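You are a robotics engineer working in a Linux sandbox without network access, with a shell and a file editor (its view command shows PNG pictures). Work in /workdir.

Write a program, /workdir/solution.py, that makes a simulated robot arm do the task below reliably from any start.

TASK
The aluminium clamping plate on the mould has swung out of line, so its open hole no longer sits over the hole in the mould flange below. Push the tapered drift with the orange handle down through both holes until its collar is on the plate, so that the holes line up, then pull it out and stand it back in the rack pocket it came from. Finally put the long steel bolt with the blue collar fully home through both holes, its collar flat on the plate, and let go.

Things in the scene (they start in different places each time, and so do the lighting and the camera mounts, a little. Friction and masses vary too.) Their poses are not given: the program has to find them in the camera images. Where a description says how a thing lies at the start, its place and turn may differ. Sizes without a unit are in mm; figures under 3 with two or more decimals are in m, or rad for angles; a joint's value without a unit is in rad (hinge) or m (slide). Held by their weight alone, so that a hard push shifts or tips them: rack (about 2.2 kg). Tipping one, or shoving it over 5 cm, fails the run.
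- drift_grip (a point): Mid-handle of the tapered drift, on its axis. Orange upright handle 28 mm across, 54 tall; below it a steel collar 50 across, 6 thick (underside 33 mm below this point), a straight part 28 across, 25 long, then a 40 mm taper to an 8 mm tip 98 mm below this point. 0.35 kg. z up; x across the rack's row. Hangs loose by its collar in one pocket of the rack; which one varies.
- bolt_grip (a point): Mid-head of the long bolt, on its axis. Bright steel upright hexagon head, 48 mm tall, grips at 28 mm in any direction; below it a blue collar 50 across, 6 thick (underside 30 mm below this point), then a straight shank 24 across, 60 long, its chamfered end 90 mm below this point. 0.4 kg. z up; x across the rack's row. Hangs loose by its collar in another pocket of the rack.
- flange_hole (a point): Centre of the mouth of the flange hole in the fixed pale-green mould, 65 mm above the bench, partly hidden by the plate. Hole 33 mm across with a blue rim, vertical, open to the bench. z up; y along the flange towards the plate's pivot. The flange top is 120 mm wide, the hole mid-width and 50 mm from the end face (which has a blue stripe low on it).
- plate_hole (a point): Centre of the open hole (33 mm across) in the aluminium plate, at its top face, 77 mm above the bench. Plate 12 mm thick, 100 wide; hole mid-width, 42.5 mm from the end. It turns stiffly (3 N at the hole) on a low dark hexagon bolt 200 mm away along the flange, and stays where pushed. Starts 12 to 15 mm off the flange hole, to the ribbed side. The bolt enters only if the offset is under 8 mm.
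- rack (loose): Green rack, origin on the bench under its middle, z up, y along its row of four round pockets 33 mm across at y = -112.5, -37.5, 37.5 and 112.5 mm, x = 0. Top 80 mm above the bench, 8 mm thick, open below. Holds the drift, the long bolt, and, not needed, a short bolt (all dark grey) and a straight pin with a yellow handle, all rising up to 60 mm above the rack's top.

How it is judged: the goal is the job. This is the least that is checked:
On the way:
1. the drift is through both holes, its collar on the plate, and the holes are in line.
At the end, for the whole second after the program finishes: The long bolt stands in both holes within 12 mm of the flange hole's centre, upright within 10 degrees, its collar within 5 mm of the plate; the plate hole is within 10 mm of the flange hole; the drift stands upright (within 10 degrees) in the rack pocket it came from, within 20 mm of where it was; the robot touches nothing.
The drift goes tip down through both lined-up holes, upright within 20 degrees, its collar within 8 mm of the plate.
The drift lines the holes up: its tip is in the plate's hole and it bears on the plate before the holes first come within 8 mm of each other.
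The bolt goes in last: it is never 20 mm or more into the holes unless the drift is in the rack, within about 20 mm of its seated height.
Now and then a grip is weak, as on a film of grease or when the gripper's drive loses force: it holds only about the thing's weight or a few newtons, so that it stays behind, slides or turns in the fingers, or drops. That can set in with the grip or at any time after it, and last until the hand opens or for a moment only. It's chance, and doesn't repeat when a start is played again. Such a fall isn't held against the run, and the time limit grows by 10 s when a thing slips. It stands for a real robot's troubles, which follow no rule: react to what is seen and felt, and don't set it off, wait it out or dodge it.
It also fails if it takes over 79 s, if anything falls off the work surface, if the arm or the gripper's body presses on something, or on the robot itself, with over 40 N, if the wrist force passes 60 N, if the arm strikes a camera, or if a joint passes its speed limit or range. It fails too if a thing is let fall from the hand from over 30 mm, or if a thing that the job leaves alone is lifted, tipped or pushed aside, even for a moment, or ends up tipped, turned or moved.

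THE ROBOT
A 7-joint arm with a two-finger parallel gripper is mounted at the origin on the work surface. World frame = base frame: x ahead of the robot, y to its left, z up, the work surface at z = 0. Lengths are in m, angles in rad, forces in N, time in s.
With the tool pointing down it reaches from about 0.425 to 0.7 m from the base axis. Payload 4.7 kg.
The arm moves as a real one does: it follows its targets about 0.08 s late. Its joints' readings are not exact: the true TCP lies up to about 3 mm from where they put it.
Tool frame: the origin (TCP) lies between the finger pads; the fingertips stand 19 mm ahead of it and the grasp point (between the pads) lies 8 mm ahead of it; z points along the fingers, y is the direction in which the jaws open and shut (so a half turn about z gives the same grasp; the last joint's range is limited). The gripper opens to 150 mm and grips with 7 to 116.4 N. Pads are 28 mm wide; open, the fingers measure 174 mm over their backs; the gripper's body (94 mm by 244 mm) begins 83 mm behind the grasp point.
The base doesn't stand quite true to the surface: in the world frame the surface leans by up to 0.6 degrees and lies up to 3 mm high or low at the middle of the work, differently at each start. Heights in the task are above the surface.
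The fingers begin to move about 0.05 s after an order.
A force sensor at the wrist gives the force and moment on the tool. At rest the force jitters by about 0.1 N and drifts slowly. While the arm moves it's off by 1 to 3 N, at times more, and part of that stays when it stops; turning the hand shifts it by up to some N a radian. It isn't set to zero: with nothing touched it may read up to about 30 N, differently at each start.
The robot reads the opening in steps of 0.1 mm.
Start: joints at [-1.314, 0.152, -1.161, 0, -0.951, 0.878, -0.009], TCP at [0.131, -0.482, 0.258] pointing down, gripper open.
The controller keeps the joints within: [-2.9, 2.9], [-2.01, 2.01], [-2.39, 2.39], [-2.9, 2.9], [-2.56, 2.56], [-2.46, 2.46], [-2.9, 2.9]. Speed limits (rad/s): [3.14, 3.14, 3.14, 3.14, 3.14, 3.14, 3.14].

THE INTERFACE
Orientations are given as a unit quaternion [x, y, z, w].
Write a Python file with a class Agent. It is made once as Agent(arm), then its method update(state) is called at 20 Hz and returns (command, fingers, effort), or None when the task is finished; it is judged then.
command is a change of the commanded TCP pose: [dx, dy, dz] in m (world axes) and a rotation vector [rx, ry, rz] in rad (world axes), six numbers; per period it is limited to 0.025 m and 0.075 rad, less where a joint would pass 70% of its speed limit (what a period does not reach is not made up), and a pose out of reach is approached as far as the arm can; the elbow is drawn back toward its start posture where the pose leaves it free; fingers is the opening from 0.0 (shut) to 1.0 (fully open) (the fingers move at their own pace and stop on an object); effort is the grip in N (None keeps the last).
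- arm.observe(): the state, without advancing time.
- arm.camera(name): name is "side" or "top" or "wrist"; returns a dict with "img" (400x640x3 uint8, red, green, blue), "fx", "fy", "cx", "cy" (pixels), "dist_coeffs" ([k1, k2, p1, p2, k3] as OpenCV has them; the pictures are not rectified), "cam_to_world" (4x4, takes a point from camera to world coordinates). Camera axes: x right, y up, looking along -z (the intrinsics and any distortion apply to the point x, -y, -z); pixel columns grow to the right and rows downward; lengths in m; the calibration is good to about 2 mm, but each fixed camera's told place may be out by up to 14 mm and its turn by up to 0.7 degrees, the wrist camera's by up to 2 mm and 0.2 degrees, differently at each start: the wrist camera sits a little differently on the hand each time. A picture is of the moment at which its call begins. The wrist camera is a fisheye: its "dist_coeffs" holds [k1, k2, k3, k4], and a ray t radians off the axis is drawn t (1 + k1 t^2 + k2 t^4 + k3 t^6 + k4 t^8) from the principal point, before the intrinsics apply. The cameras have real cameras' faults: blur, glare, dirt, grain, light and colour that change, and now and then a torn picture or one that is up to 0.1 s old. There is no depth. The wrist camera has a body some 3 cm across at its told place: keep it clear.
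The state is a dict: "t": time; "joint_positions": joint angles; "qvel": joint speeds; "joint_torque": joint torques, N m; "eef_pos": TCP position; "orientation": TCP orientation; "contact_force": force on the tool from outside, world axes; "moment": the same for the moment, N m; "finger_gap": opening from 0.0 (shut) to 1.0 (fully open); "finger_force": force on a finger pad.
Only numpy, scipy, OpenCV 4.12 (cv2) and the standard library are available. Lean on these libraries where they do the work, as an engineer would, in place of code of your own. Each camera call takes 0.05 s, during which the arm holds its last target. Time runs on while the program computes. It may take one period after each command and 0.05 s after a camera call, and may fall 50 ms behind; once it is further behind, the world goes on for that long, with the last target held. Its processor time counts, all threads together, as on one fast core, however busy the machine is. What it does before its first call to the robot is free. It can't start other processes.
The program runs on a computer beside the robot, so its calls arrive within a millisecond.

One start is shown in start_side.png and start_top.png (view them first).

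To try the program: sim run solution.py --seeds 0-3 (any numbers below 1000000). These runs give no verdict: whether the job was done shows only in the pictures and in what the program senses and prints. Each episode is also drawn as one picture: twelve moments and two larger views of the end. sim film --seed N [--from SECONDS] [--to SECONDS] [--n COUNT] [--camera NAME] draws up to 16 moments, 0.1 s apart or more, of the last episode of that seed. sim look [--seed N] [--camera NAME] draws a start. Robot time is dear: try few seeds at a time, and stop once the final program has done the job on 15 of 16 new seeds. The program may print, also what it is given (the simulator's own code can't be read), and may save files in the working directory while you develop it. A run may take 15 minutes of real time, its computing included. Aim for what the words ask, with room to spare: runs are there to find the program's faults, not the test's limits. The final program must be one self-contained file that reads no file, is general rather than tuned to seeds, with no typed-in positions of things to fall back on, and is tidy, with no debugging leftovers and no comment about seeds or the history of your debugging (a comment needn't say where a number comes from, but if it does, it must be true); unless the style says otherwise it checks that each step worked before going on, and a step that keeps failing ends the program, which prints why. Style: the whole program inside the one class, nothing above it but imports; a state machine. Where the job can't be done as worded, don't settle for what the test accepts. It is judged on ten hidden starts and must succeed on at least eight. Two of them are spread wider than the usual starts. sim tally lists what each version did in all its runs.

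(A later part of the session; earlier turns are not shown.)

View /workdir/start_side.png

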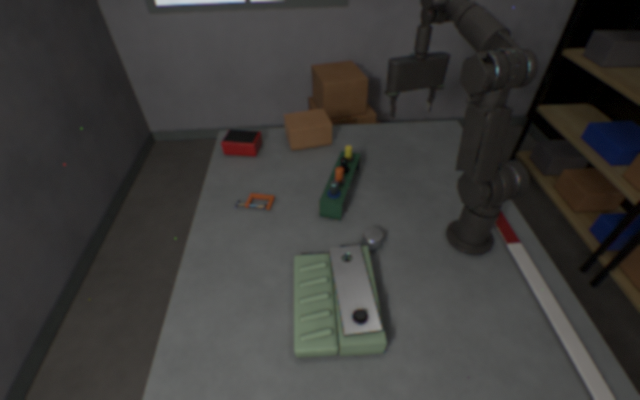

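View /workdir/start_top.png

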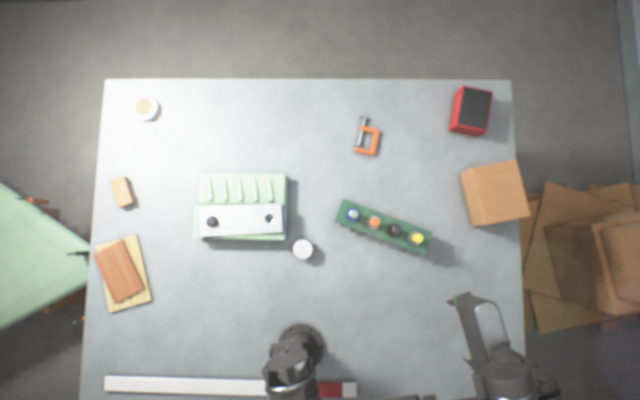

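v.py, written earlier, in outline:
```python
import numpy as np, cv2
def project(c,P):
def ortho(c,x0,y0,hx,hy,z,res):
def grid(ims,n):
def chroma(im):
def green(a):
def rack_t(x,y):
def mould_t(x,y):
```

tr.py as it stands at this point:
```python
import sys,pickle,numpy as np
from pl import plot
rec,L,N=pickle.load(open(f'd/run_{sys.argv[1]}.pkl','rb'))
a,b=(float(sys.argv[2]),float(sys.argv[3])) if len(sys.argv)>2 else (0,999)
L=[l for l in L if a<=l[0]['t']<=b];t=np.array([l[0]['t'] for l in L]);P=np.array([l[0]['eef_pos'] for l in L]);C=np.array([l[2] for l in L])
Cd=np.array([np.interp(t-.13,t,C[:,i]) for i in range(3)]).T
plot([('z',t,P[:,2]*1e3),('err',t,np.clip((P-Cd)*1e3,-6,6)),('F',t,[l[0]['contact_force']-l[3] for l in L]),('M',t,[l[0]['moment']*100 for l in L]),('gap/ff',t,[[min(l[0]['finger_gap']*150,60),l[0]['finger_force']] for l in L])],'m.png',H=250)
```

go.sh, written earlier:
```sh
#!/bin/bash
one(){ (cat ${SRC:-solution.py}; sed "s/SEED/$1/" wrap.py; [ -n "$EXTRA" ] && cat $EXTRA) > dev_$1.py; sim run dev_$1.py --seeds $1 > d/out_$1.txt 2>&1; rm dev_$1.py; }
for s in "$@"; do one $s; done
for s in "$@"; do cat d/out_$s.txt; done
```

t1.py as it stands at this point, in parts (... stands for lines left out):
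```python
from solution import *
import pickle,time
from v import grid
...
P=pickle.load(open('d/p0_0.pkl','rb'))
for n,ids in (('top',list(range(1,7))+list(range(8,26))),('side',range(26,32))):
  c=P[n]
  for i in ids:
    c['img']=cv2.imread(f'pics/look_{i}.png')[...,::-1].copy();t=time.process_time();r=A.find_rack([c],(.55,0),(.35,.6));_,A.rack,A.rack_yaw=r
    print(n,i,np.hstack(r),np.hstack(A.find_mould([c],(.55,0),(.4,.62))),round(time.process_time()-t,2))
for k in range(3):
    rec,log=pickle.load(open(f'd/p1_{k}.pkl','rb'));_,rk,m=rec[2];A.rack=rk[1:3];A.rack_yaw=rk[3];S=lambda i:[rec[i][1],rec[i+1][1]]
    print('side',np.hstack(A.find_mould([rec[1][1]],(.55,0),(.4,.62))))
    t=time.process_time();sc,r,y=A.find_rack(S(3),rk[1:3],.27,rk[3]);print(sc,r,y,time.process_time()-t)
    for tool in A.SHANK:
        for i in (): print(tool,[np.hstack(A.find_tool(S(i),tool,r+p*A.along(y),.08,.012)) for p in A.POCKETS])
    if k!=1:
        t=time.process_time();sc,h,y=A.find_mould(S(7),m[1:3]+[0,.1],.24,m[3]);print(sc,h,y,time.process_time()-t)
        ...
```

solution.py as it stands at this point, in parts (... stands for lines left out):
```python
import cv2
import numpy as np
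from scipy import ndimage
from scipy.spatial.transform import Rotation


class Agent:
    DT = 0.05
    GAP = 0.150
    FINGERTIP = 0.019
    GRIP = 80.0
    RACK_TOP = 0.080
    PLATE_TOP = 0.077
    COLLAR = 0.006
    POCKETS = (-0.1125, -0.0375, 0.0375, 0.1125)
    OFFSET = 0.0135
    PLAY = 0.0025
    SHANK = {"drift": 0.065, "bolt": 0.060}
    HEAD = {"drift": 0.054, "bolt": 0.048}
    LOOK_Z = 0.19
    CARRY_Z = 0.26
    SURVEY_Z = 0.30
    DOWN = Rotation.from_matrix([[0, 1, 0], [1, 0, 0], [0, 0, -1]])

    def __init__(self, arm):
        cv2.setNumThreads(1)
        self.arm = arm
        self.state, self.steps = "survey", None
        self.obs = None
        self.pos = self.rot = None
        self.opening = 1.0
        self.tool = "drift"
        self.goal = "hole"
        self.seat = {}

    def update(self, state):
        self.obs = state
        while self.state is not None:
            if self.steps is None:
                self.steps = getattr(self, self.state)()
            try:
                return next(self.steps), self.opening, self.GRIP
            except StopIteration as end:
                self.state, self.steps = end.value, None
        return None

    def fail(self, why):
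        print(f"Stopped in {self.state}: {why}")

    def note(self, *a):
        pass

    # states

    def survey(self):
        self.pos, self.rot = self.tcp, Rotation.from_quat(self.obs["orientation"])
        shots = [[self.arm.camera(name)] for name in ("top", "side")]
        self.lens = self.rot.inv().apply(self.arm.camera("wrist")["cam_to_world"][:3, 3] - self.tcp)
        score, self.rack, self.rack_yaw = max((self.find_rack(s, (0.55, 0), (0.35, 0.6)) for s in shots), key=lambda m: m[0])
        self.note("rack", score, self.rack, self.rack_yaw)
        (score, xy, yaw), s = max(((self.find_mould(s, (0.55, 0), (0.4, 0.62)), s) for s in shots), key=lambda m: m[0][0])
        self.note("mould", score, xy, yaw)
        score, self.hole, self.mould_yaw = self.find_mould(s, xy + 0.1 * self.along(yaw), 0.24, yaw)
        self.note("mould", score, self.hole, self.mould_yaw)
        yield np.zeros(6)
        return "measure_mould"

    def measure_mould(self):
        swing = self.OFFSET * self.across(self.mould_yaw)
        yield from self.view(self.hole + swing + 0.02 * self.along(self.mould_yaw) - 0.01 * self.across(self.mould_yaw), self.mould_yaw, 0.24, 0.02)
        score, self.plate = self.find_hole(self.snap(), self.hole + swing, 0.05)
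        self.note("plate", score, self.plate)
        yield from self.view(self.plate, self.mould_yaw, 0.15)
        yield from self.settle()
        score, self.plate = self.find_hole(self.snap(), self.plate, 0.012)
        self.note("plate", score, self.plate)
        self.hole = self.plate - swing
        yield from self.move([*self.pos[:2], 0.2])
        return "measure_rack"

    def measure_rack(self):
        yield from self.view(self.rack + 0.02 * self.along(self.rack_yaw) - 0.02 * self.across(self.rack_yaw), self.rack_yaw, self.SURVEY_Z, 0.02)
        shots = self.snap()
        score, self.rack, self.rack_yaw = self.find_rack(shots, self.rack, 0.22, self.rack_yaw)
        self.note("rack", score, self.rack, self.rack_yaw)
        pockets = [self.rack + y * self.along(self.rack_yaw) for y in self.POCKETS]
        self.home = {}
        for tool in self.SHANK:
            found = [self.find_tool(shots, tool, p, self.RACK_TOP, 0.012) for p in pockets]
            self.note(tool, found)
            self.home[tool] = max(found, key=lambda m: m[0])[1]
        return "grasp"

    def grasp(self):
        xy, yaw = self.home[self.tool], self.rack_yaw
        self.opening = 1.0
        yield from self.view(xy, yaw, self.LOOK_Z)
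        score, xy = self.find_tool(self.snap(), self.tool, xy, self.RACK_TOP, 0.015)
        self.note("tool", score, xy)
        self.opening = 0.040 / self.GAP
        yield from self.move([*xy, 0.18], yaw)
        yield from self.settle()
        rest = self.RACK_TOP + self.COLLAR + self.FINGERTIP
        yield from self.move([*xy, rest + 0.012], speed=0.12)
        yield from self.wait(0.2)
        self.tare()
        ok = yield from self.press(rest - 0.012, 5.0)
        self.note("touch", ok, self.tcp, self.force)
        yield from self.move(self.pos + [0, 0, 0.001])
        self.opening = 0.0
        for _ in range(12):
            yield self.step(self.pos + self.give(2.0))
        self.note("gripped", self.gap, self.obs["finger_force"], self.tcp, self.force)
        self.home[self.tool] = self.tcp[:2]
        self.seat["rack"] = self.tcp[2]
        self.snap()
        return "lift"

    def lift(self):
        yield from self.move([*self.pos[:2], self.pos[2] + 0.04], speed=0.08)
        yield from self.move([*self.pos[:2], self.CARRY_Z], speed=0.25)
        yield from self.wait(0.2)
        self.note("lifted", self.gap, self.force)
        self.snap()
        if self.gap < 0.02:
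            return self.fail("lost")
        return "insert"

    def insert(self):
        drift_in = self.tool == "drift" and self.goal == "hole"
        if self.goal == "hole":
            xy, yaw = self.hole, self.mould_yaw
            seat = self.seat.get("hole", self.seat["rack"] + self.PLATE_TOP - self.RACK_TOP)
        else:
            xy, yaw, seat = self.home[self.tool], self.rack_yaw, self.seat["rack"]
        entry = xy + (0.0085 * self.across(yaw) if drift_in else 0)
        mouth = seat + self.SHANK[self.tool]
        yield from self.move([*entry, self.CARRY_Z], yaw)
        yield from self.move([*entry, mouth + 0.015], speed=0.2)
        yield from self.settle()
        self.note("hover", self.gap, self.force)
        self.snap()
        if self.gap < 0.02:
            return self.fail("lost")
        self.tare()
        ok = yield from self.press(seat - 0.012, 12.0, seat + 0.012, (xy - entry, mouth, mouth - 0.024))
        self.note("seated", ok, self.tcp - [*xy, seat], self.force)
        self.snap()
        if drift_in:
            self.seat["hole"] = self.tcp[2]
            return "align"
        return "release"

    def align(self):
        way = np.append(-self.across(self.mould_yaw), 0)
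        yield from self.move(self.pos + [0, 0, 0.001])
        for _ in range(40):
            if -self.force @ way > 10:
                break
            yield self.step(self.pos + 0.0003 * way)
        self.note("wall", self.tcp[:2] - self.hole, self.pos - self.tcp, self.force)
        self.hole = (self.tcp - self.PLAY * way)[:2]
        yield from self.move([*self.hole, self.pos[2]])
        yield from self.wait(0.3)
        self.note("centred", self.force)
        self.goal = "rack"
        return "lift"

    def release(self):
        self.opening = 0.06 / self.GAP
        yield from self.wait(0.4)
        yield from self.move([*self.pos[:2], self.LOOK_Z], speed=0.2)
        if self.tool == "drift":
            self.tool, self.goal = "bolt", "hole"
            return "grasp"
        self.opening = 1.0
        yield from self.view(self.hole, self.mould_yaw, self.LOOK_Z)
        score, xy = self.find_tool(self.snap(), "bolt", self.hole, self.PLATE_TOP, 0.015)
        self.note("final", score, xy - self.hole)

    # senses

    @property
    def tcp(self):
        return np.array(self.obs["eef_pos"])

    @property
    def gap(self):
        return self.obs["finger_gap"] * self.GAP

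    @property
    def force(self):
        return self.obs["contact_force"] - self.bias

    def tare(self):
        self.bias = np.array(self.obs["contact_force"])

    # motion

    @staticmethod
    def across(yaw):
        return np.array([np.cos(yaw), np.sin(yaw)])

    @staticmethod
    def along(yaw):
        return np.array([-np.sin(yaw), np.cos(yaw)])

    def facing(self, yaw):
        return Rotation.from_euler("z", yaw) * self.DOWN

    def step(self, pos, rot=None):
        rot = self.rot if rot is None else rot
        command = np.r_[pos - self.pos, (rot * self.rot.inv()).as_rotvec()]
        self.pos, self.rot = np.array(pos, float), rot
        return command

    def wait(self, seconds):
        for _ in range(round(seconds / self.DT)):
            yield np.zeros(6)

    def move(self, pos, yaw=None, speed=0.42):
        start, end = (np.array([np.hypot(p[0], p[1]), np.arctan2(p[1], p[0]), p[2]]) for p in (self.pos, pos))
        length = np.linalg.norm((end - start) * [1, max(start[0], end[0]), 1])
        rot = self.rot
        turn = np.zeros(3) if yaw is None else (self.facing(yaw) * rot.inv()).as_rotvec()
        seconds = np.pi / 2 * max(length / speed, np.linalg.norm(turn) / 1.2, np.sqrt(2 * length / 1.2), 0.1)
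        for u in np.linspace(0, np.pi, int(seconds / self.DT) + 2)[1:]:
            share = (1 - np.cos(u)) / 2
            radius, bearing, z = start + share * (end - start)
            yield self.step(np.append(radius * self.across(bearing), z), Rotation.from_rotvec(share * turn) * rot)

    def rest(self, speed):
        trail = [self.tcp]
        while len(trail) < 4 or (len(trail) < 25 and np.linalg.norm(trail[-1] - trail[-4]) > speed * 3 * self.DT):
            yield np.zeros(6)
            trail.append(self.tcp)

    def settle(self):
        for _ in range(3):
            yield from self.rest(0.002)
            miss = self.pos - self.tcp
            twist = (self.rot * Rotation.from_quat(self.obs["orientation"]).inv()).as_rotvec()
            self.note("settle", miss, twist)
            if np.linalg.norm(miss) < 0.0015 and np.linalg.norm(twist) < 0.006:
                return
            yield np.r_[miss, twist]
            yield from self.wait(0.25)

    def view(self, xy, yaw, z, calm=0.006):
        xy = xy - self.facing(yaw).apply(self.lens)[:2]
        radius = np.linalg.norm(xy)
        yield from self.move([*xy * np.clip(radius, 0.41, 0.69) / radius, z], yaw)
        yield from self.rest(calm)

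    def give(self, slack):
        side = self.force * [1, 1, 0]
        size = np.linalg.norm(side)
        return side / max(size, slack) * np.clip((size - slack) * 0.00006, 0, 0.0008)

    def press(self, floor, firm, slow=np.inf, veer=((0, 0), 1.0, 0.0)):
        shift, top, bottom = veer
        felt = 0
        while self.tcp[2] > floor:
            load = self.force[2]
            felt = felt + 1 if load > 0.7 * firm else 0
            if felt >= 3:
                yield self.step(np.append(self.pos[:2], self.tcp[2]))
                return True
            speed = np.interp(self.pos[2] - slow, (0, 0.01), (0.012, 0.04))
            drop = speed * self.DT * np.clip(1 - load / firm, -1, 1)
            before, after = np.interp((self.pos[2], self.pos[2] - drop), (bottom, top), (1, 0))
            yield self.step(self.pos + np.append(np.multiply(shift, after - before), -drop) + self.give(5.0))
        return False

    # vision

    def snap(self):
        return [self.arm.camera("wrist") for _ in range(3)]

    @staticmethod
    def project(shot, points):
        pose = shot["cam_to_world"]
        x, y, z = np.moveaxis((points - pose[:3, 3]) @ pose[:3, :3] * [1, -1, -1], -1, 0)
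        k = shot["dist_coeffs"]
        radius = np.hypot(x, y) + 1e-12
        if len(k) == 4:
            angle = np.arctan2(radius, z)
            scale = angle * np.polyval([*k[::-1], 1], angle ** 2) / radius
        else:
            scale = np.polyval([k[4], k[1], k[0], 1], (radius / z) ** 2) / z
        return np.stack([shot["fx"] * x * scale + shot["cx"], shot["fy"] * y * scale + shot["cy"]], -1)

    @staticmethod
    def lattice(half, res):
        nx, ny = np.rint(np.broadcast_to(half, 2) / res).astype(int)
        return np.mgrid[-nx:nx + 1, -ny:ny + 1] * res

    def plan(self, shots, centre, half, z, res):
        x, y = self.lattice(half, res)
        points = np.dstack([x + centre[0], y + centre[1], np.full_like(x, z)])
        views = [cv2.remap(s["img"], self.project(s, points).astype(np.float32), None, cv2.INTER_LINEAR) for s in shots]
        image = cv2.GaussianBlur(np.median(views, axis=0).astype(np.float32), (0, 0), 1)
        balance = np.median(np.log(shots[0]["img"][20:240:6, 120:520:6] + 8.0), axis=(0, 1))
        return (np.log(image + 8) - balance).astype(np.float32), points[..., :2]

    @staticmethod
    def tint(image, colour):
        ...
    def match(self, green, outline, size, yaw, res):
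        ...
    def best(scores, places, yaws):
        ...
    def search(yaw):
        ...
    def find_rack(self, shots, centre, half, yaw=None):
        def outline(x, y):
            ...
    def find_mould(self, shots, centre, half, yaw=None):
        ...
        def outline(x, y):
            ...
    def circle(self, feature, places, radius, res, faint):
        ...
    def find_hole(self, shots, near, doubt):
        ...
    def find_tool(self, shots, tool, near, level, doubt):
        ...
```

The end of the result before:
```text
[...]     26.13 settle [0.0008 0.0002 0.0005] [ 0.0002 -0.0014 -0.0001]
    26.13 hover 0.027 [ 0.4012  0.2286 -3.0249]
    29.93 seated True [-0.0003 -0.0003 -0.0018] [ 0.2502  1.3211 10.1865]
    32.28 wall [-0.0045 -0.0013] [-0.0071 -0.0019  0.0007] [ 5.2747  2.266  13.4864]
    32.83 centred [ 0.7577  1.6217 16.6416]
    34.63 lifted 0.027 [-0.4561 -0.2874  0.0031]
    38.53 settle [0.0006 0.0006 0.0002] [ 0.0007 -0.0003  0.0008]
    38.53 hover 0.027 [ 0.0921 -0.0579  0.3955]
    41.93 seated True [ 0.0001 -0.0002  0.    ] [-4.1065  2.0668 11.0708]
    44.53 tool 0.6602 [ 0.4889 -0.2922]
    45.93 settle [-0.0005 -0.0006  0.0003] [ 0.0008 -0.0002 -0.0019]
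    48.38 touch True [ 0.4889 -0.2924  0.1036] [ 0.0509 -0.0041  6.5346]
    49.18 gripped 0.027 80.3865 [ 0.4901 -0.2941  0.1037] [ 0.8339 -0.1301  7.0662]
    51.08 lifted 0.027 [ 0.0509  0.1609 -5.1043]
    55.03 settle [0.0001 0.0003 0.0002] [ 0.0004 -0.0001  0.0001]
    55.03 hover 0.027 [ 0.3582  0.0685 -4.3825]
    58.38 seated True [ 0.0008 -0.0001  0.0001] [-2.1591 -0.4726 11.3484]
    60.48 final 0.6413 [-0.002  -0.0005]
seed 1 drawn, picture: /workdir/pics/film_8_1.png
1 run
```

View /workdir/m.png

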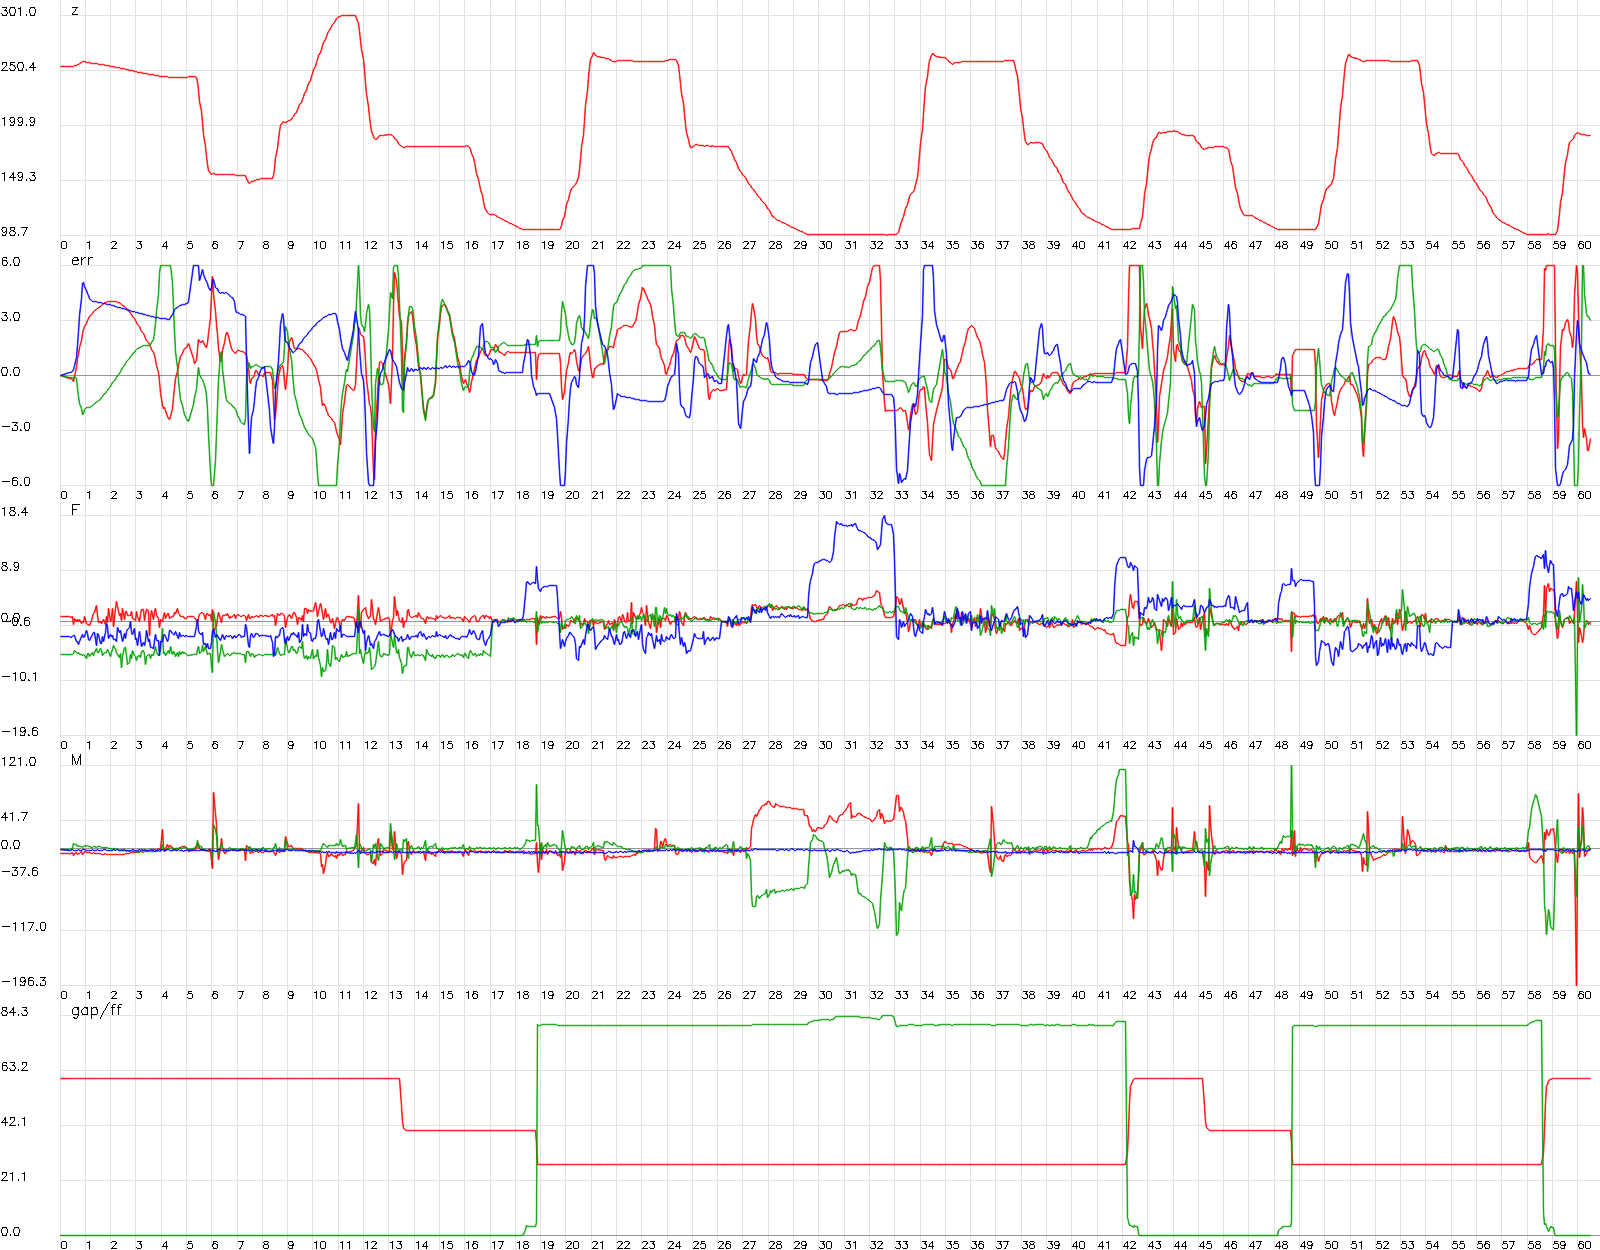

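```bash
cd /workdir; python3 -c "
from v import *
import pickle
rec,L,N=pickle.load(open('d/run_1.pkl','rb'))
o=[]
for r in rec[3::3]:
    im=cv2.resize(r[2]['img'][100:300,240:420,::-1],None,fx=2,fy=2,interpolation=cv2.INTER_CUBIC);im=np.clip(im*1.6,0,255).astype(np.uint8);cv2.putText(im,'%s %.1f'%(r[0],r[3]['t']),(5,15),0,.5,(0,255,255));o.append(im)
cv2.imwrite('m.png',grid(o,5))
for k in range(3): print(pickle.load(open(f'd/p1_{k}.pkl','rb'))[1][0]['eef_pos'])
"
```

View /workdir/m.png

View /workdir/pics/film_8_1.png

```text
[ 0.12990061 -0.4802254   0.25361147]
[ 0.13249885 -0.4774685   0.24847396]
[ 0.13012041 -0.47822137  0.24843772]
```

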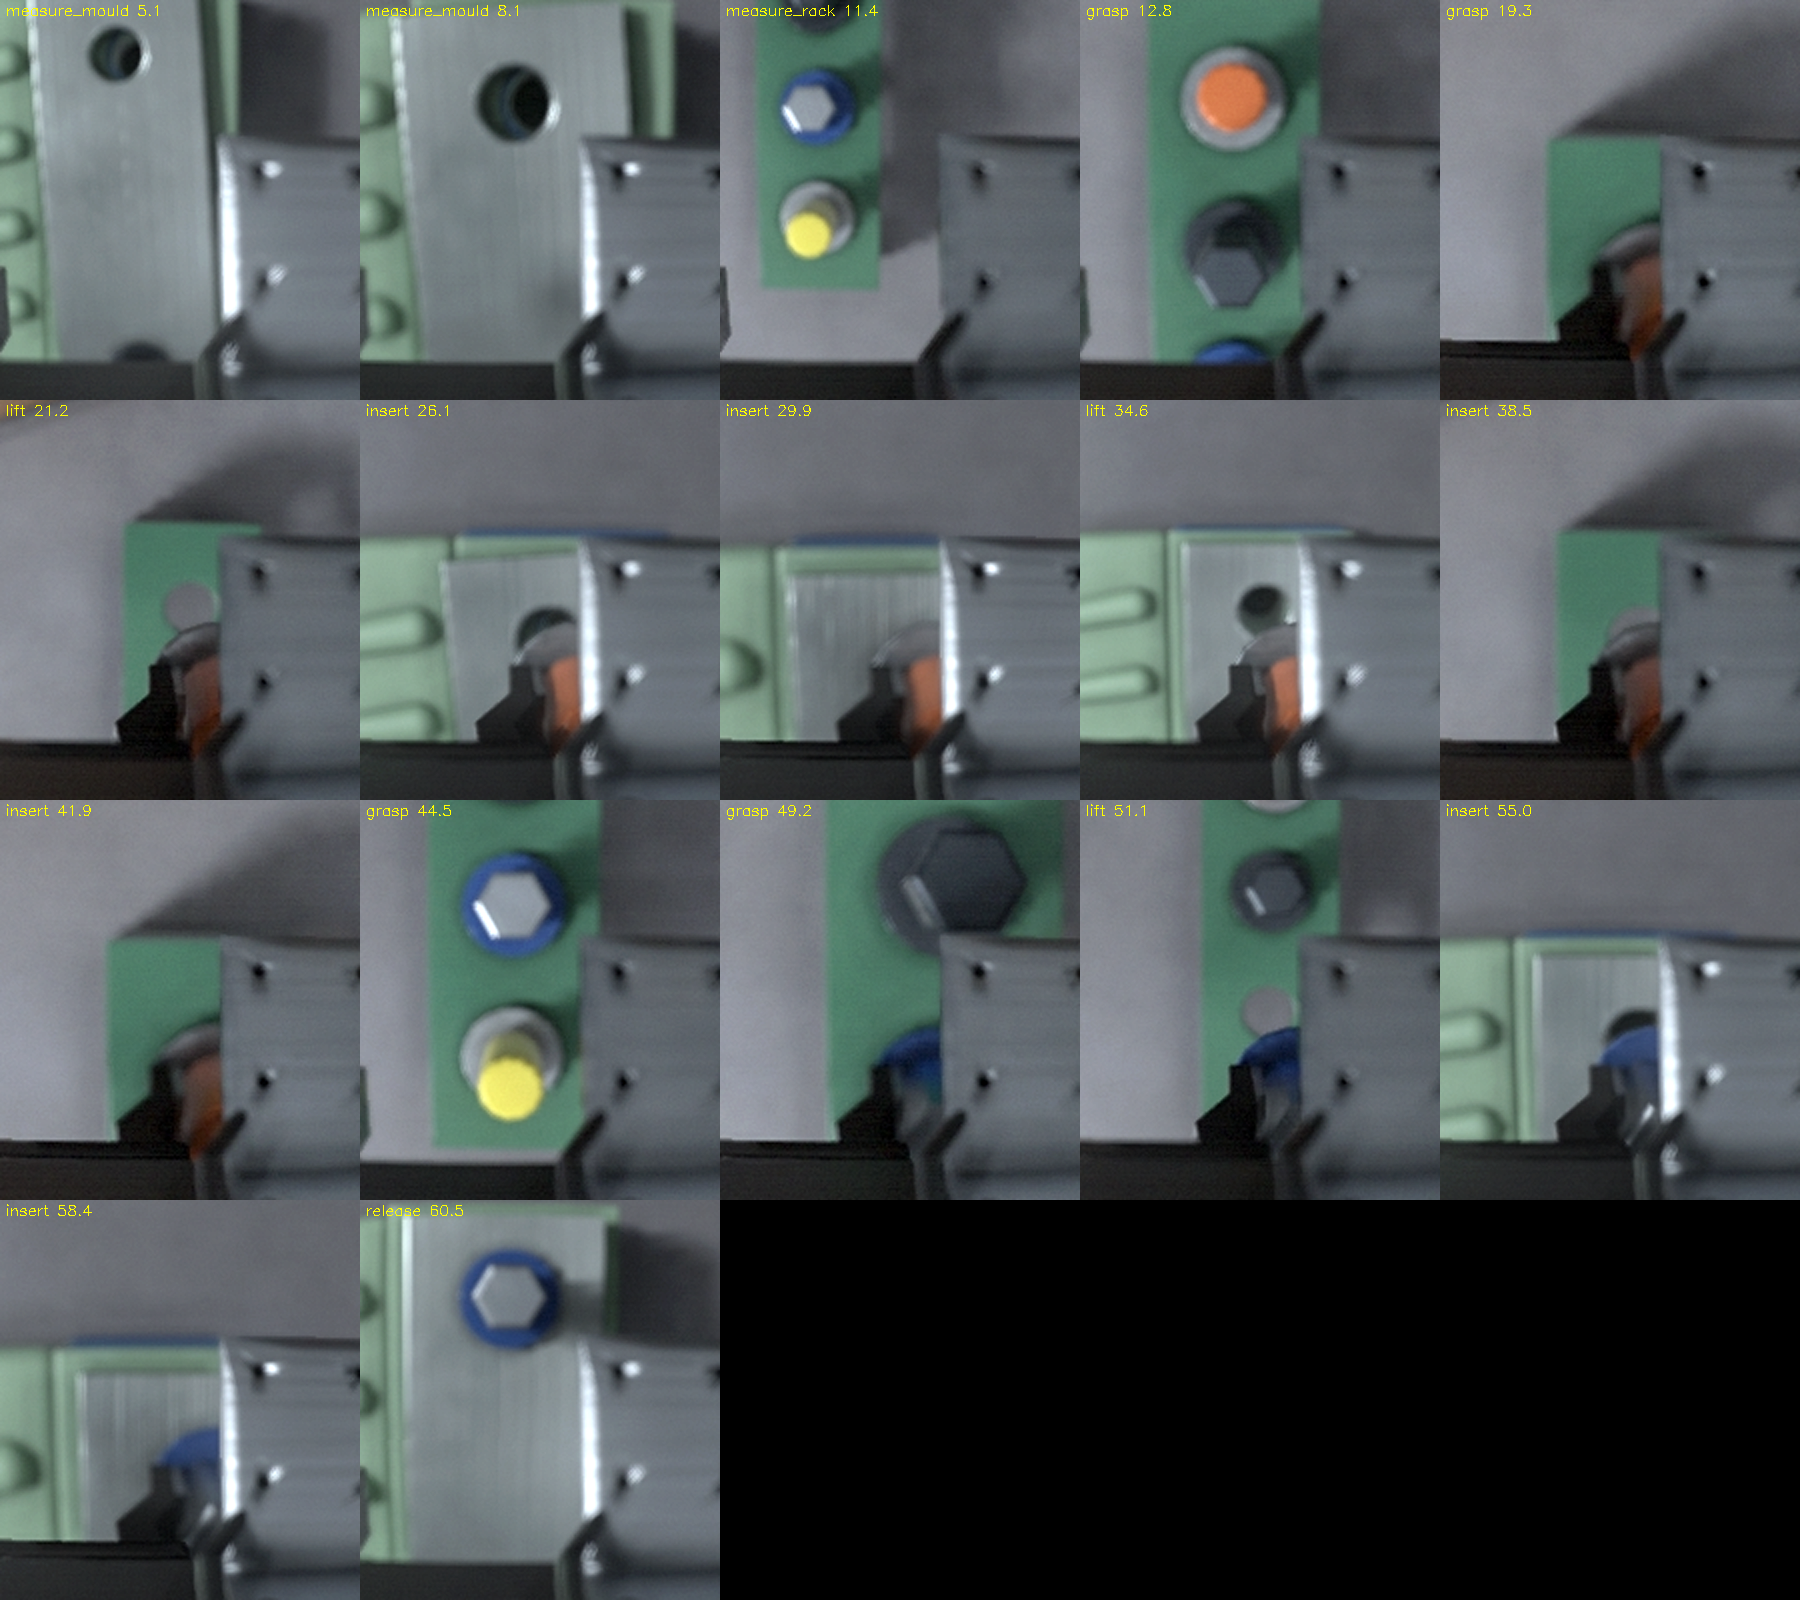

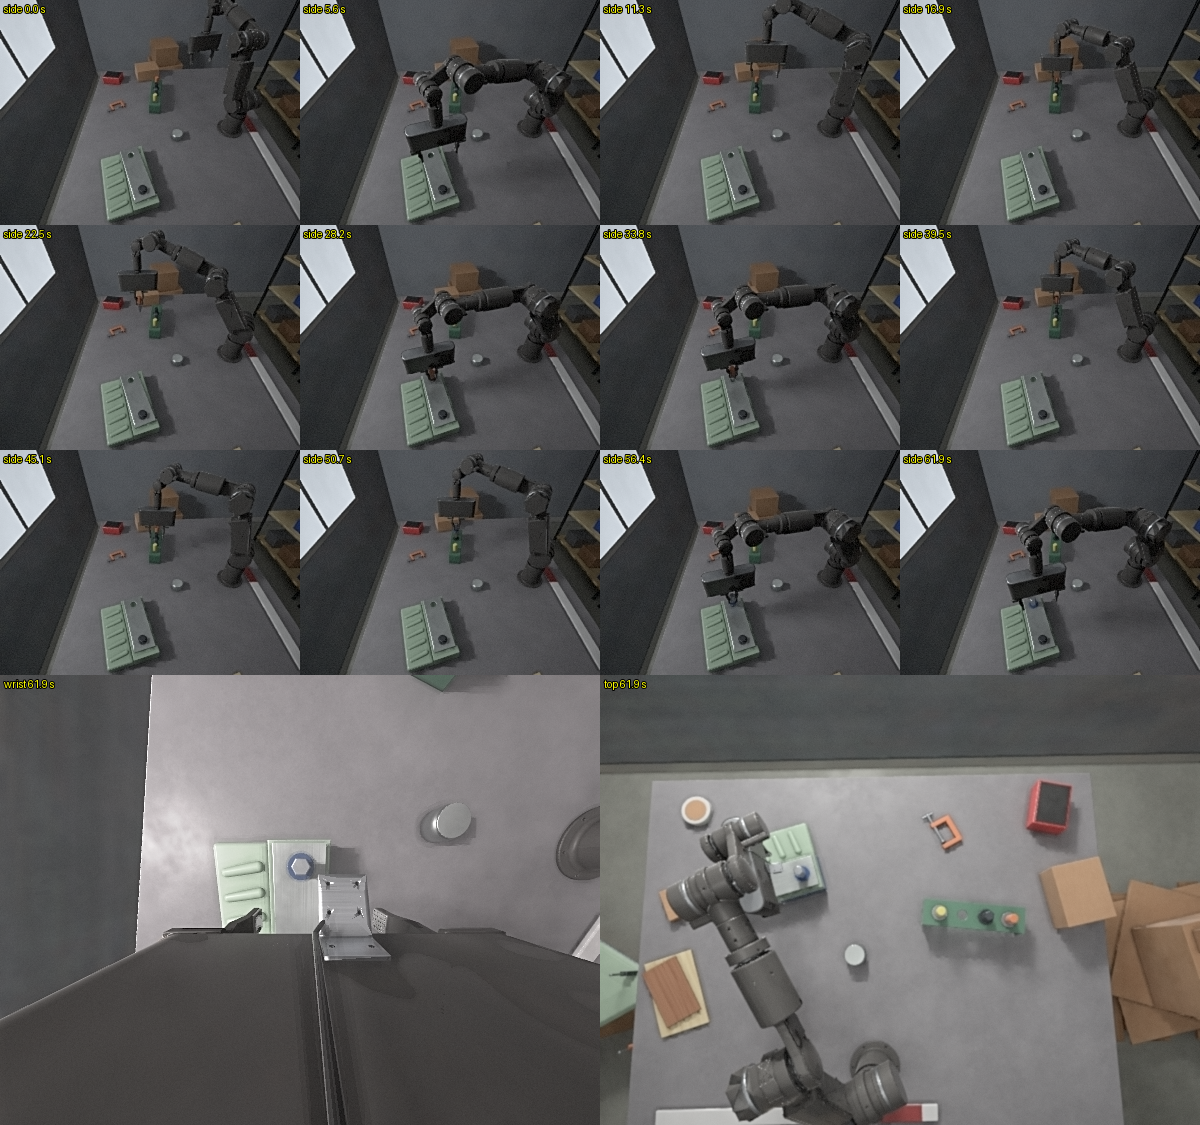

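```bash
cd /workdir; python3 - <<'E'
s=open('solution.py').read()
vision=s[s.index("    # vision"):]
head='''import cv2
import numpy as np
from scipy import ndimage
from scipy.spatial.transform import Rotation


class Agent:
    DT = 0.05
    START = (0.131, -0.482, 0.258)
    GAP = 0.150
    FINGERTIP = 0.019
    FIRM_GRIP, LIGHT_GRIP = 80.0, 7.0
    RACK_TOP = 0.080
    PLATE_TOP = 0.077
    COLLAR = 0.006
    POCKETS = (-0.1125, -0.0375, 0.0375, 0.1125)
    OFFSET = 0.0135
    PLAY = 0.0025
    SHANK = {"drift": 0.065, "bolt": 0.060}
    HEAD = {"drift": 0.054, "bolt": 0.048}
    COLOUR = {"drift": "orange", "bolt": "blue"}
    LOOK_Z = 0.18
    CARRY_Z = 0.28
    FAST = 0.47
    DOWN = Rotation.from_matrix([[0, 1, 0], [1, 0, 0], [0, 0, -1]])

    def __init__(self, arm):
        cv2.setNumThreads(1)
        self.arm = arm
        self.state, self.steps = "survey", None
        self.obs = None
        self.pos = self.rot = None
        self.opening, self.effort = self.GAP, self.FIRM_GRIP
        self.tool, self.source, self.goal = "drift", "rack", "hole"
        self.holding = False
        self.seat = {}
        self.bias = np.zeros(3)

    def update(self, state):
        self.obs = state
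        while self.state is not None:
            if self.steps is None:
                self.steps = getattr(self, self.state)()
            try:
                return next(self.steps), self.opening / self.GAP, self.effort
            except StopIteration as end:
                self.state, self.steps = end.value, None
        return None

    def fail(self, why):
        print(f"Stopped in {self.state}: {why}")

    def note(self, *a):
        pass

    # states

    def survey(self):
        turn = Rotation.from_quat(self.obs["orientation"])
        self.pos, self.rot = np.array(self.START), self.facing((turn * self.DOWN.inv()).as_rotvec()[2])
        shots = [[self.arm.camera(name)] for name in ("top", "side")]
        self.lens = turn.inv().apply(self.arm.camera("wrist")["cam_to_world"][:3, 3] - self.tcp)
        score, self.rack, self.rack_yaw = max((self.find_rack(s, (0.55, 0), (0.35, 0.6)) for s in shots), key=lambda m: m[0])
        self.note("rack", score, self.rack, self.rack_yaw)
        (score, xy, yaw), s = max(((self.find_mould(s, (0.55, 0), (0.4, 0.62)), s) for s in shots), key=lambda m: m[0][0])
        score, self.hole, self.mould_yaw = self.find_mould(s, xy + 0.1 * self.along(yaw), 0.24, yaw)
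        self.note("mould", score, self.hole, self.mould_yaw)
        yield np.zeros(6)
        return "measure_mould"

    def measure_mould(self):
        yaw = self.mould_yaw
        swing = self.OFFSET * self.across(yaw)
        yield from self.move(self.over(self.hole + 0.02 * self.along(yaw), yaw, 0.21), yaw=yaw)
        yield from self.wait(0.1)
        score, plate = self.find_hole(self.snap(), self.hole + swing, 0.05)
        self.note("plate", score, plate)
        yield from self.move(self.over(plate, yaw, 0.16), speed=0.15)
        yield from self.rest()
        score, plate = self.find_hole(self.snap(), plate, 0.012)
        self.note("plate", score, plate)
        self.hole = plate - swing
        return "measure_rack"

    def measure_rack(self):
        yaw = self.rack_yaw
        yield from self.move([*self.pos[:2], 0.21], self.over(self.rack + 0.02 * (self.along(yaw) - self.across(yaw)), yaw, 0.29), yaw=yaw)
        yield from self.wait(0.1)
        shots = self.snap()
        score, self.rack, self.rack_yaw = self.find_rack(shots, self.rack, 0.22, yaw)
        self.note("rack", score, self.rack, self.rack_yaw)
        pockets = [self.rack + y * self.along(self.rack_yaw) for y in self.POCKETS]
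        self.pocket = {}
        for tool in self.SHANK:
            found = [self.find_tool(shots, tool, p, self.RACK_TOP, 0.012) for p in pockets]
            self.note(tool, np.array([f[0] for f in found]))
            self.pocket[tool] = max(found, key=lambda m: m[0])[1]
        return "grasp"

    def station(self, name):
        if name == "hole":
            return self.hole, self.mould_yaw, self.PLATE_TOP
        return self.pocket[self.tool], self.rack_yaw, self.RACK_TOP

    def inspect(self, name):
        xy, yaw, level = self.station(name)
        self.opening, self.holding = 0.1, False
        z = max(self.pos[2], self.LOOK_Z)
        yield from self.move([*self.pos[:2], z], self.over(xy, yaw, self.LOOK_Z), yaw=yaw, speed=0.3)
        yield from self.rest()
        score, seen = self.find_tool(self.snap(), self.tool, xy, level, 0.015)
        self.note("tool", score, seen, seen - xy)
        return seen if score > 0.4 else None

    def grasp(self):
        xy = yield from self.inspect(self.source)
        if xy is None:
            self.arm.camera("top"), self.arm.camera("side")
            return self.fail("gone")
        _, yaw, level = self.station(self.source)
        self.opening = 0.040
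        yield from self.move([*xy, 0.172], speed=0.2)
        yield from self.settle()
        rest = self.seat.get(self.source, level + self.COLLAR + self.FINGERTIP)
        self.tare()
        yield from self.move([*xy, rest + 0.014], speed=0.12)
        ok = yield from self.press(rest - 0.014, 7.0)
        self.note("touch", ok, self.tcp - [*xy, rest], self.force)
        self.seat[self.source] = self.tcp[2]
        yield from self.unload()
        self.opening, self.effort = 0.0, self.FIRM_GRIP
        yield from self.wait(0.3)
        self.note("gripped", self.gap, self.obs["finger_force"], self.tcp - [*xy, rest], self.force)
        if self.source == "rack":
            self.pocket[self.tool] = xy
        self.holding = True
        self.grip_edge = self.collar_edge()
        return "carry"

    def carry(self):
        xy, yaw, _ = self.station(self.goal)
        if (self.tool, self.goal) == ("drift", "hole"):
            xy = xy + 0.0085 * self.across(yaw)
        yield from self.move([*self.pos[:2], self.seat[self.source] + self.SHANK[self.tool] + 0.015], speed=0.13)
        yield from self.wait(0.1)
        self.note("lifted", self.gap, self.force, self.collar_edge() - self.grip_edge)
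        if self.lost:
            return "grasp"
        yield from self.move([*self.pos[:2], self.CARRY_Z], [*xy, self.CARRY_Z], [*xy, self.CARRY_Z - 0.04], yaw=yaw)
        self.note("carried", self.gap, self.force, self.collar_edge() - self.grip_edge)
        if self.lost:
            yield from self.wait(1)
            self.snap(), self.arm.camera("top"), self.arm.camera("side")
            return self.fail("lost")
        return "insert"

    def insert(self):
        xy, yaw, level = self.station(self.goal)
        seat = self.seat.get(self.goal, self.seat[self.source] + level - self.station(self.source)[2])
        mouth = seat + self.SHANK[self.tool]
        lining_up = (self.tool, self.goal) == ("drift", "hole")
        yield from self.move([*self.pos[:2], mouth + 0.014], speed=0.15)
        yield from self.settle()
        self.note("hover", self.gap, self.force, self.collar_edge() - self.grip_edge)
        if self.lost:
            return self.fail("lost")
        self.tare()
        veer = (-0.0135 * self.across(yaw), mouth, mouth - 0.042) if lining_up else ((0, 0), 1.0, 0.0)
        ok = yield from self.press(seat - 0.014, 12.0, seat + 0.006, veer)
        self.note("seated", ok, self.tcp - [*xy, seat], self.pos - self.tcp, self.force)
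        self.seat[self.goal] = self.tcp[2]
        if lining_up:
            self.hole = self.tcp[:2] + self.PLAY * self.across(yaw)
            yield from self.move([*self.hole, self.tcp[2] + 0.001], speed=0.1)
            self.source, self.goal = "hole", "rack"
            return "carry"
        return "release"

    def release(self):
        yield from self.unload()
        self.opening, self.holding = 0.05, False
        yield from self.wait(0.25)
        self.note("released", self.pos - self.tcp, self.force)
        yield from self.move([*self.pos[:2], self.LOOK_Z - 0.01], speed=0.2)
        seen = yield from self.inspect(self.goal)
        if self.tool == "drift":
            self.tool, self.source, self.goal = "bolt", "rack", "hole"
            return "grasp"

    # senses

    @property
    def tcp(self):
        return np.array(self.obs["eef_pos"])

    @property
    def gap(self):
        return self.obs["finger_gap"] * self.GAP

    @property
    def lost(self):
        return self.holding and self.gap < 0.02

    @property
    def force(self):
        return self.obs["contact_force"] - self.bias

    def tare(self):
        self.bias = np.array(self.obs["contact_force"])

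    # motion

    @staticmethod
    def across(yaw):
        return np.array([np.cos(yaw), np.sin(yaw)])

    @staticmethod
    def along(yaw):
        return np.array([-np.sin(yaw), np.cos(yaw)])

    def facing(self, yaw):
        return Rotation.from_euler("z", yaw) * self.DOWN

    def over(self, xy, yaw, z):
        xy = xy - self.facing(yaw).apply(self.lens)[:2]
        radius = np.linalg.norm(xy)
        return [*xy * np.clip(radius, 0.41, 0.69) / radius, z]

    def step(self, pos, rot=None):
        rot = self.rot if rot is None else rot
        command = np.r_[pos - self.pos, (rot * self.rot.inv()).as_rotvec()]
        self.pos, self.rot = np.array(pos, float), rot
        return command

    def wait(self, seconds):
        for _ in range(round(seconds / self.DT)):
            yield np.zeros(6)

    def move(self, *points, yaw=None, speed=FAST):
        rot = self.rot
        turn = np.zeros(3) if yaw is None else (self.facing(yaw) * rot.inv()).as_rotvec()
        knots = np.array([[np.hypot(x, y), np.arctan2(y, x), z] for x, y, z in (self.pos, *points)])
        legs = np.diff(knots, axis=0)
        level = np.hypot(legs[:, 0], legs[:, 1] * np.maximum(knots[1:, 0], knots[:-1, 0]))
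        shares = (level + 1e-6) / (level + 1e-6).sum()
        times = np.cumsum([0, *np.max([np.hypot(level, legs[:, 2]) / speed, abs(legs[:, 2]) / 0.28,
                                       shares * np.linalg.norm(turn) / 1.2], axis=0)])
        knots = np.c_[knots, np.cumsum([0, *shares])]
        weights = np.hanning(int(7 + 12 * speed))
        path = [knots[0]] * len(weights)
        for t in np.arange(1, times[-1] / self.DT + len(weights) - 1) * self.DT:
            path.append(path[-1] if self.lost else [np.interp(t, times, k) for k in knots.T])
            radius, bearing, z, share = np.average(path[1 - len(weights):], axis=0, weights=weights[:-1])
            yield self.step(np.append(radius * self.across(bearing), z), Rotation.from_rotvec(share * turn) * rot)
            if self.lost and np.allclose(path[-1], path[-len(weights)]):
                return

    def rest(self, within=np.inf):
        trail = [self.tcp]
        while len(trail) < 24:
            yield np.zeros(6)
            trail.append(self.tcp)
            if len(trail) > 3 and np.ptp(trail[-4:], axis=0).max() < 0.001 and np.linalg.norm((self.pos - self.tcp)[:2]) < within:
                return

    def settle(self):
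        yield from self.rest(0.0015)
        miss = self.pos - self.tcp
        self.note("settle", miss)
        if np.linalg.norm(miss) > 0.004:
            yield np.r_[miss, (self.rot * Rotation.from_quat(self.obs["orientation"]).inv()).as_rotvec()]
            yield from self.rest(0.0015)

    def give(self, slack):
        side = self.force * [1, 1, 0]
        size = np.linalg.norm(side)
        return side / max(size, slack) * np.clip((size - slack) * 0.00012, 0, 0.001)

    def press(self, floor, firm, slow=np.inf, veer=((0, 0), 1.0, 0.0)):
        shift, top, bottom = veer
        heights = [np.inf, np.inf]
        while self.tcp[2] > floor and not self.lost:
            load = self.force[2]
            heights.append(self.tcp[2])
            if load > 0.7 * firm and heights[-3] - heights[-1] < 0.0004:
                return True
            speed = np.interp(self.pos[2] - slow, (0, 0.01), (0.025, 0.05))
            drop = speed * self.DT * np.clip(1 - load / firm, -1, 1)
            before, after = np.interp((self.pos[2], self.pos[2] - drop), (bottom, top), (1, 0))
            yield self.step(self.pos + np.append(np.multiply(shift, after - before), -drop) + self.give(6.0))
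        return False

    def unload(self):
        yield self.step(np.append(self.pos[:2], self.tcp[2] + 0.0005))
        for _ in range(8):
            yield self.step(self.pos + [0, 0, 0.0003])
            if self.force[2] < 3.5:
                return

'''
vision+='''
    def collar_edge(self):
        shot = self.arm.camera("wrist")
        strip = np.log(shot["img"][195:250, 338:347].mean(axis=1) + 8.0)
        rise = ndimage.gaussian_filter1d(self.tint(strip, self.COLOUR[self.tool]), 1.5, order=1)
        return int(np.argmax(rise))
'''
open('solution.py','w').write(head+vision)
E
./go.sh 2 3; python3 tr.py 2
```

View /workdir/m.png

```text
seed 2: ran (29.15 s, 0.2 s of it while the program computed)
  peaks (forces smoothed over 0.04 s; joint_speed as a share of its limit): {'wrist_N': 15.09, 'joint_speed': 0.29}
  printed:
     0.00 rack 0.9114805 [ 0.508 -0.198] -0.1745
     0.00 mould 0.9003533 [0.626  0.1308] -0.2182
     3.35 plate 0.565 [0.6262 0.1269]
     4.40 plate 0.5728 [0.6262 0.1269]
     6.15 rack 0.8528578 [ 0.499 -0.198] -0.2007
     6.15 drift [0.2601 0.6783 0.     0.    ]
     6.15 bolt [0.     0.     0.2689 0.    ]
     7.80 tool 0.7252 [ 0.491  -0.2322] [ 0.    -0.001]
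     9.10 settle [-0.0004  0.0007  0.0007]
    10.75 touch True [ 0.0004 -0.0004 -0.0036] [-0.4554  0.3301 10.1188]
    11.50 gripped 0.027 80.6206 [ 0.0009 -0.0007 -0.0034] [-0.1347 -0.3316 11.9609]
    12.55 lifted 0.027 [-0.1571 -0.2799 -4.4194] 17
    14.50 carried 0.027 [-0.4163 -0.4282 -4.1055] 17
    15.55 settle [-0.001   0.0004  0.0005]
    15.55 hover 0.027 [-0.0296  0.0806 -3.681 ] 17
    17.85 seated True [-0.0016 -0.0016  0.0029] [-0.0033  0.0027 -0.0077] [ 3.0406 -1.4644 11.8459]
    19.35 lifted 0.027 [-0.0934 -0.2972 -0.0561] 16
    21.30 carried 0.027 [ 0.994   3.7741 -0.5582] 17
    22.30 settle [-0.0009  0.0001 -0.0012]
    22.30 hover 0.027 [ 0.2134 -0.1938 -0.0758] -12
    24.30 seated True [ 0.0007 -0.0007  0.0002] [-0.0007  0.0007 -0.0021] [-2.7122  0.4459 13.7646]
    25.00 released [-0.0045  0.0027  0.0027] [ 3.5268 -0.8255 12.192 ]
    26.60 tool 0.7223 [ 0.4885 -0.2322] [-0.0025  0.    ]
    27.60 tool 0.2688 [ 0.507  -0.1573] [0. 0.]
    Stopped in grasp: gone
seed 2 drawn, picture: /workdir/pics/film_9_2.png
1 run
seed 3: ran (41.21 s, 0.21 s of it while the program computed)
  peaks (forces smoothed over 0.04 s; joint_speed as a share of its limit): {'wrist_N': 30.65, 'joint_speed': 0.32}
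  printed:
     0.00 rack 0.91388005 [ 0.418 -0.18 ] 0.0349
     0.00 mould 0.8320043 [0.4462 0.2193] 0.0785
     3.16 plate 0.7124 [0.4542 0.2173]
     4.56 plate 0.73 [0.4542 0.2168]
     6.46 rack 0.9465489 [ 0.421 -0.165] 0.0349
     6.46 drift [0.     0.4226 0.7496 0.    ]
     6.46 bolt [0.3868 0.     0.     0.0265]
     7.66 tool 0.777 [ 0.4192 -0.1285] [0.    0.001]
     8.96 settle [-0.0009 -0.0012  0.0005]
    10.66 touch True [ 0.0004 -0.0004 -0.0051] [-1.2623  0.1139  9.7947]
    11.41 gripped 0.027 80.235 [ 0.0009  0.0001 -0.0049] [-1.2289 -0.1669 11.3765]
    12.46 lifted 0.027 [-0.5508 -0.1686 -3.15  ] 17
    14.36 carried 0.027 [-0.159  -0.1031 -2.8761] 18
    15.31 settle [-0.0004  0.0001  0.0005]
    15.31 hover 0.027 [-0.5581 -0.2849 -2.9635] 18
    17.51 seated True [-0.0024 -0.0009  0.001 ] [-0.0026  0.0005 -0.0038] [ 1.9892 -0.5953 16.015 ]
    18.96 lifted 0.027 [0.7813 0.4813 0.447 ] 18
    20.81 carried 0.027 [ 0.936   1.7126 -0.2375] 17
    21.76 settle [-0.0008  0.0003 -0.0005]
    21.76 hover 0.027 [0.4322 0.3623 0.2541] 17
    23.76 seated True [ 0.0005 -0.0005  0.0002] [-0.0005  0.0005 -0.002 ] [-0.7538  0.5402 12.0507]
    24.46 released [0.0066 0.0012 0.0025] [-11.6303   3.0592  28.8301]
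    26.11 tool 0.7775 [ 0.4217 -0.129 ] [ 0.0025 -0.0005]
    27.56 tool 0.4355 [ 0.4259 -0.2794] [-0.001  -0.0015]
    28.91 settle [-0.0013 -0.0007  0.0006]
    30.51 touch True [ 0.0004 -0.0004 -0.0008] [-0.6707 -0.0428  8.7048]
    31.26 gripped 0.027 80.7656 [-0.0001 -0.0014 -0.0006] [-0.8638  0.2293 11.4327]
    32.31 lifted 0.027 [ 0.2663 -0.3212 -3.7594] 1
    34.51 carried 0.027 [-0.0354  0.1939 -4.2588] 1
    35.51 settle [-0.0007  0.0005 -0.0004]
    35.51 hover 0.027 [-0.4239 -0.4044 -3.8734] 2
    37.41 seated True [ 0.0005 -0.0002  0.0002] [-0.0005  0.0002 -0.0015] [-0.1514 -0.3097  9.3556]
    38.11 released [0.0045 0.0011 0.0026] [-9.3506  0.1577 21.1504]
    39.76 tool 0.6137 [0.4443 0.2166] [0.0035 0.0015]
seed 3 drawn, picture: /workdir/pics/film_10_3.png
1 run
```

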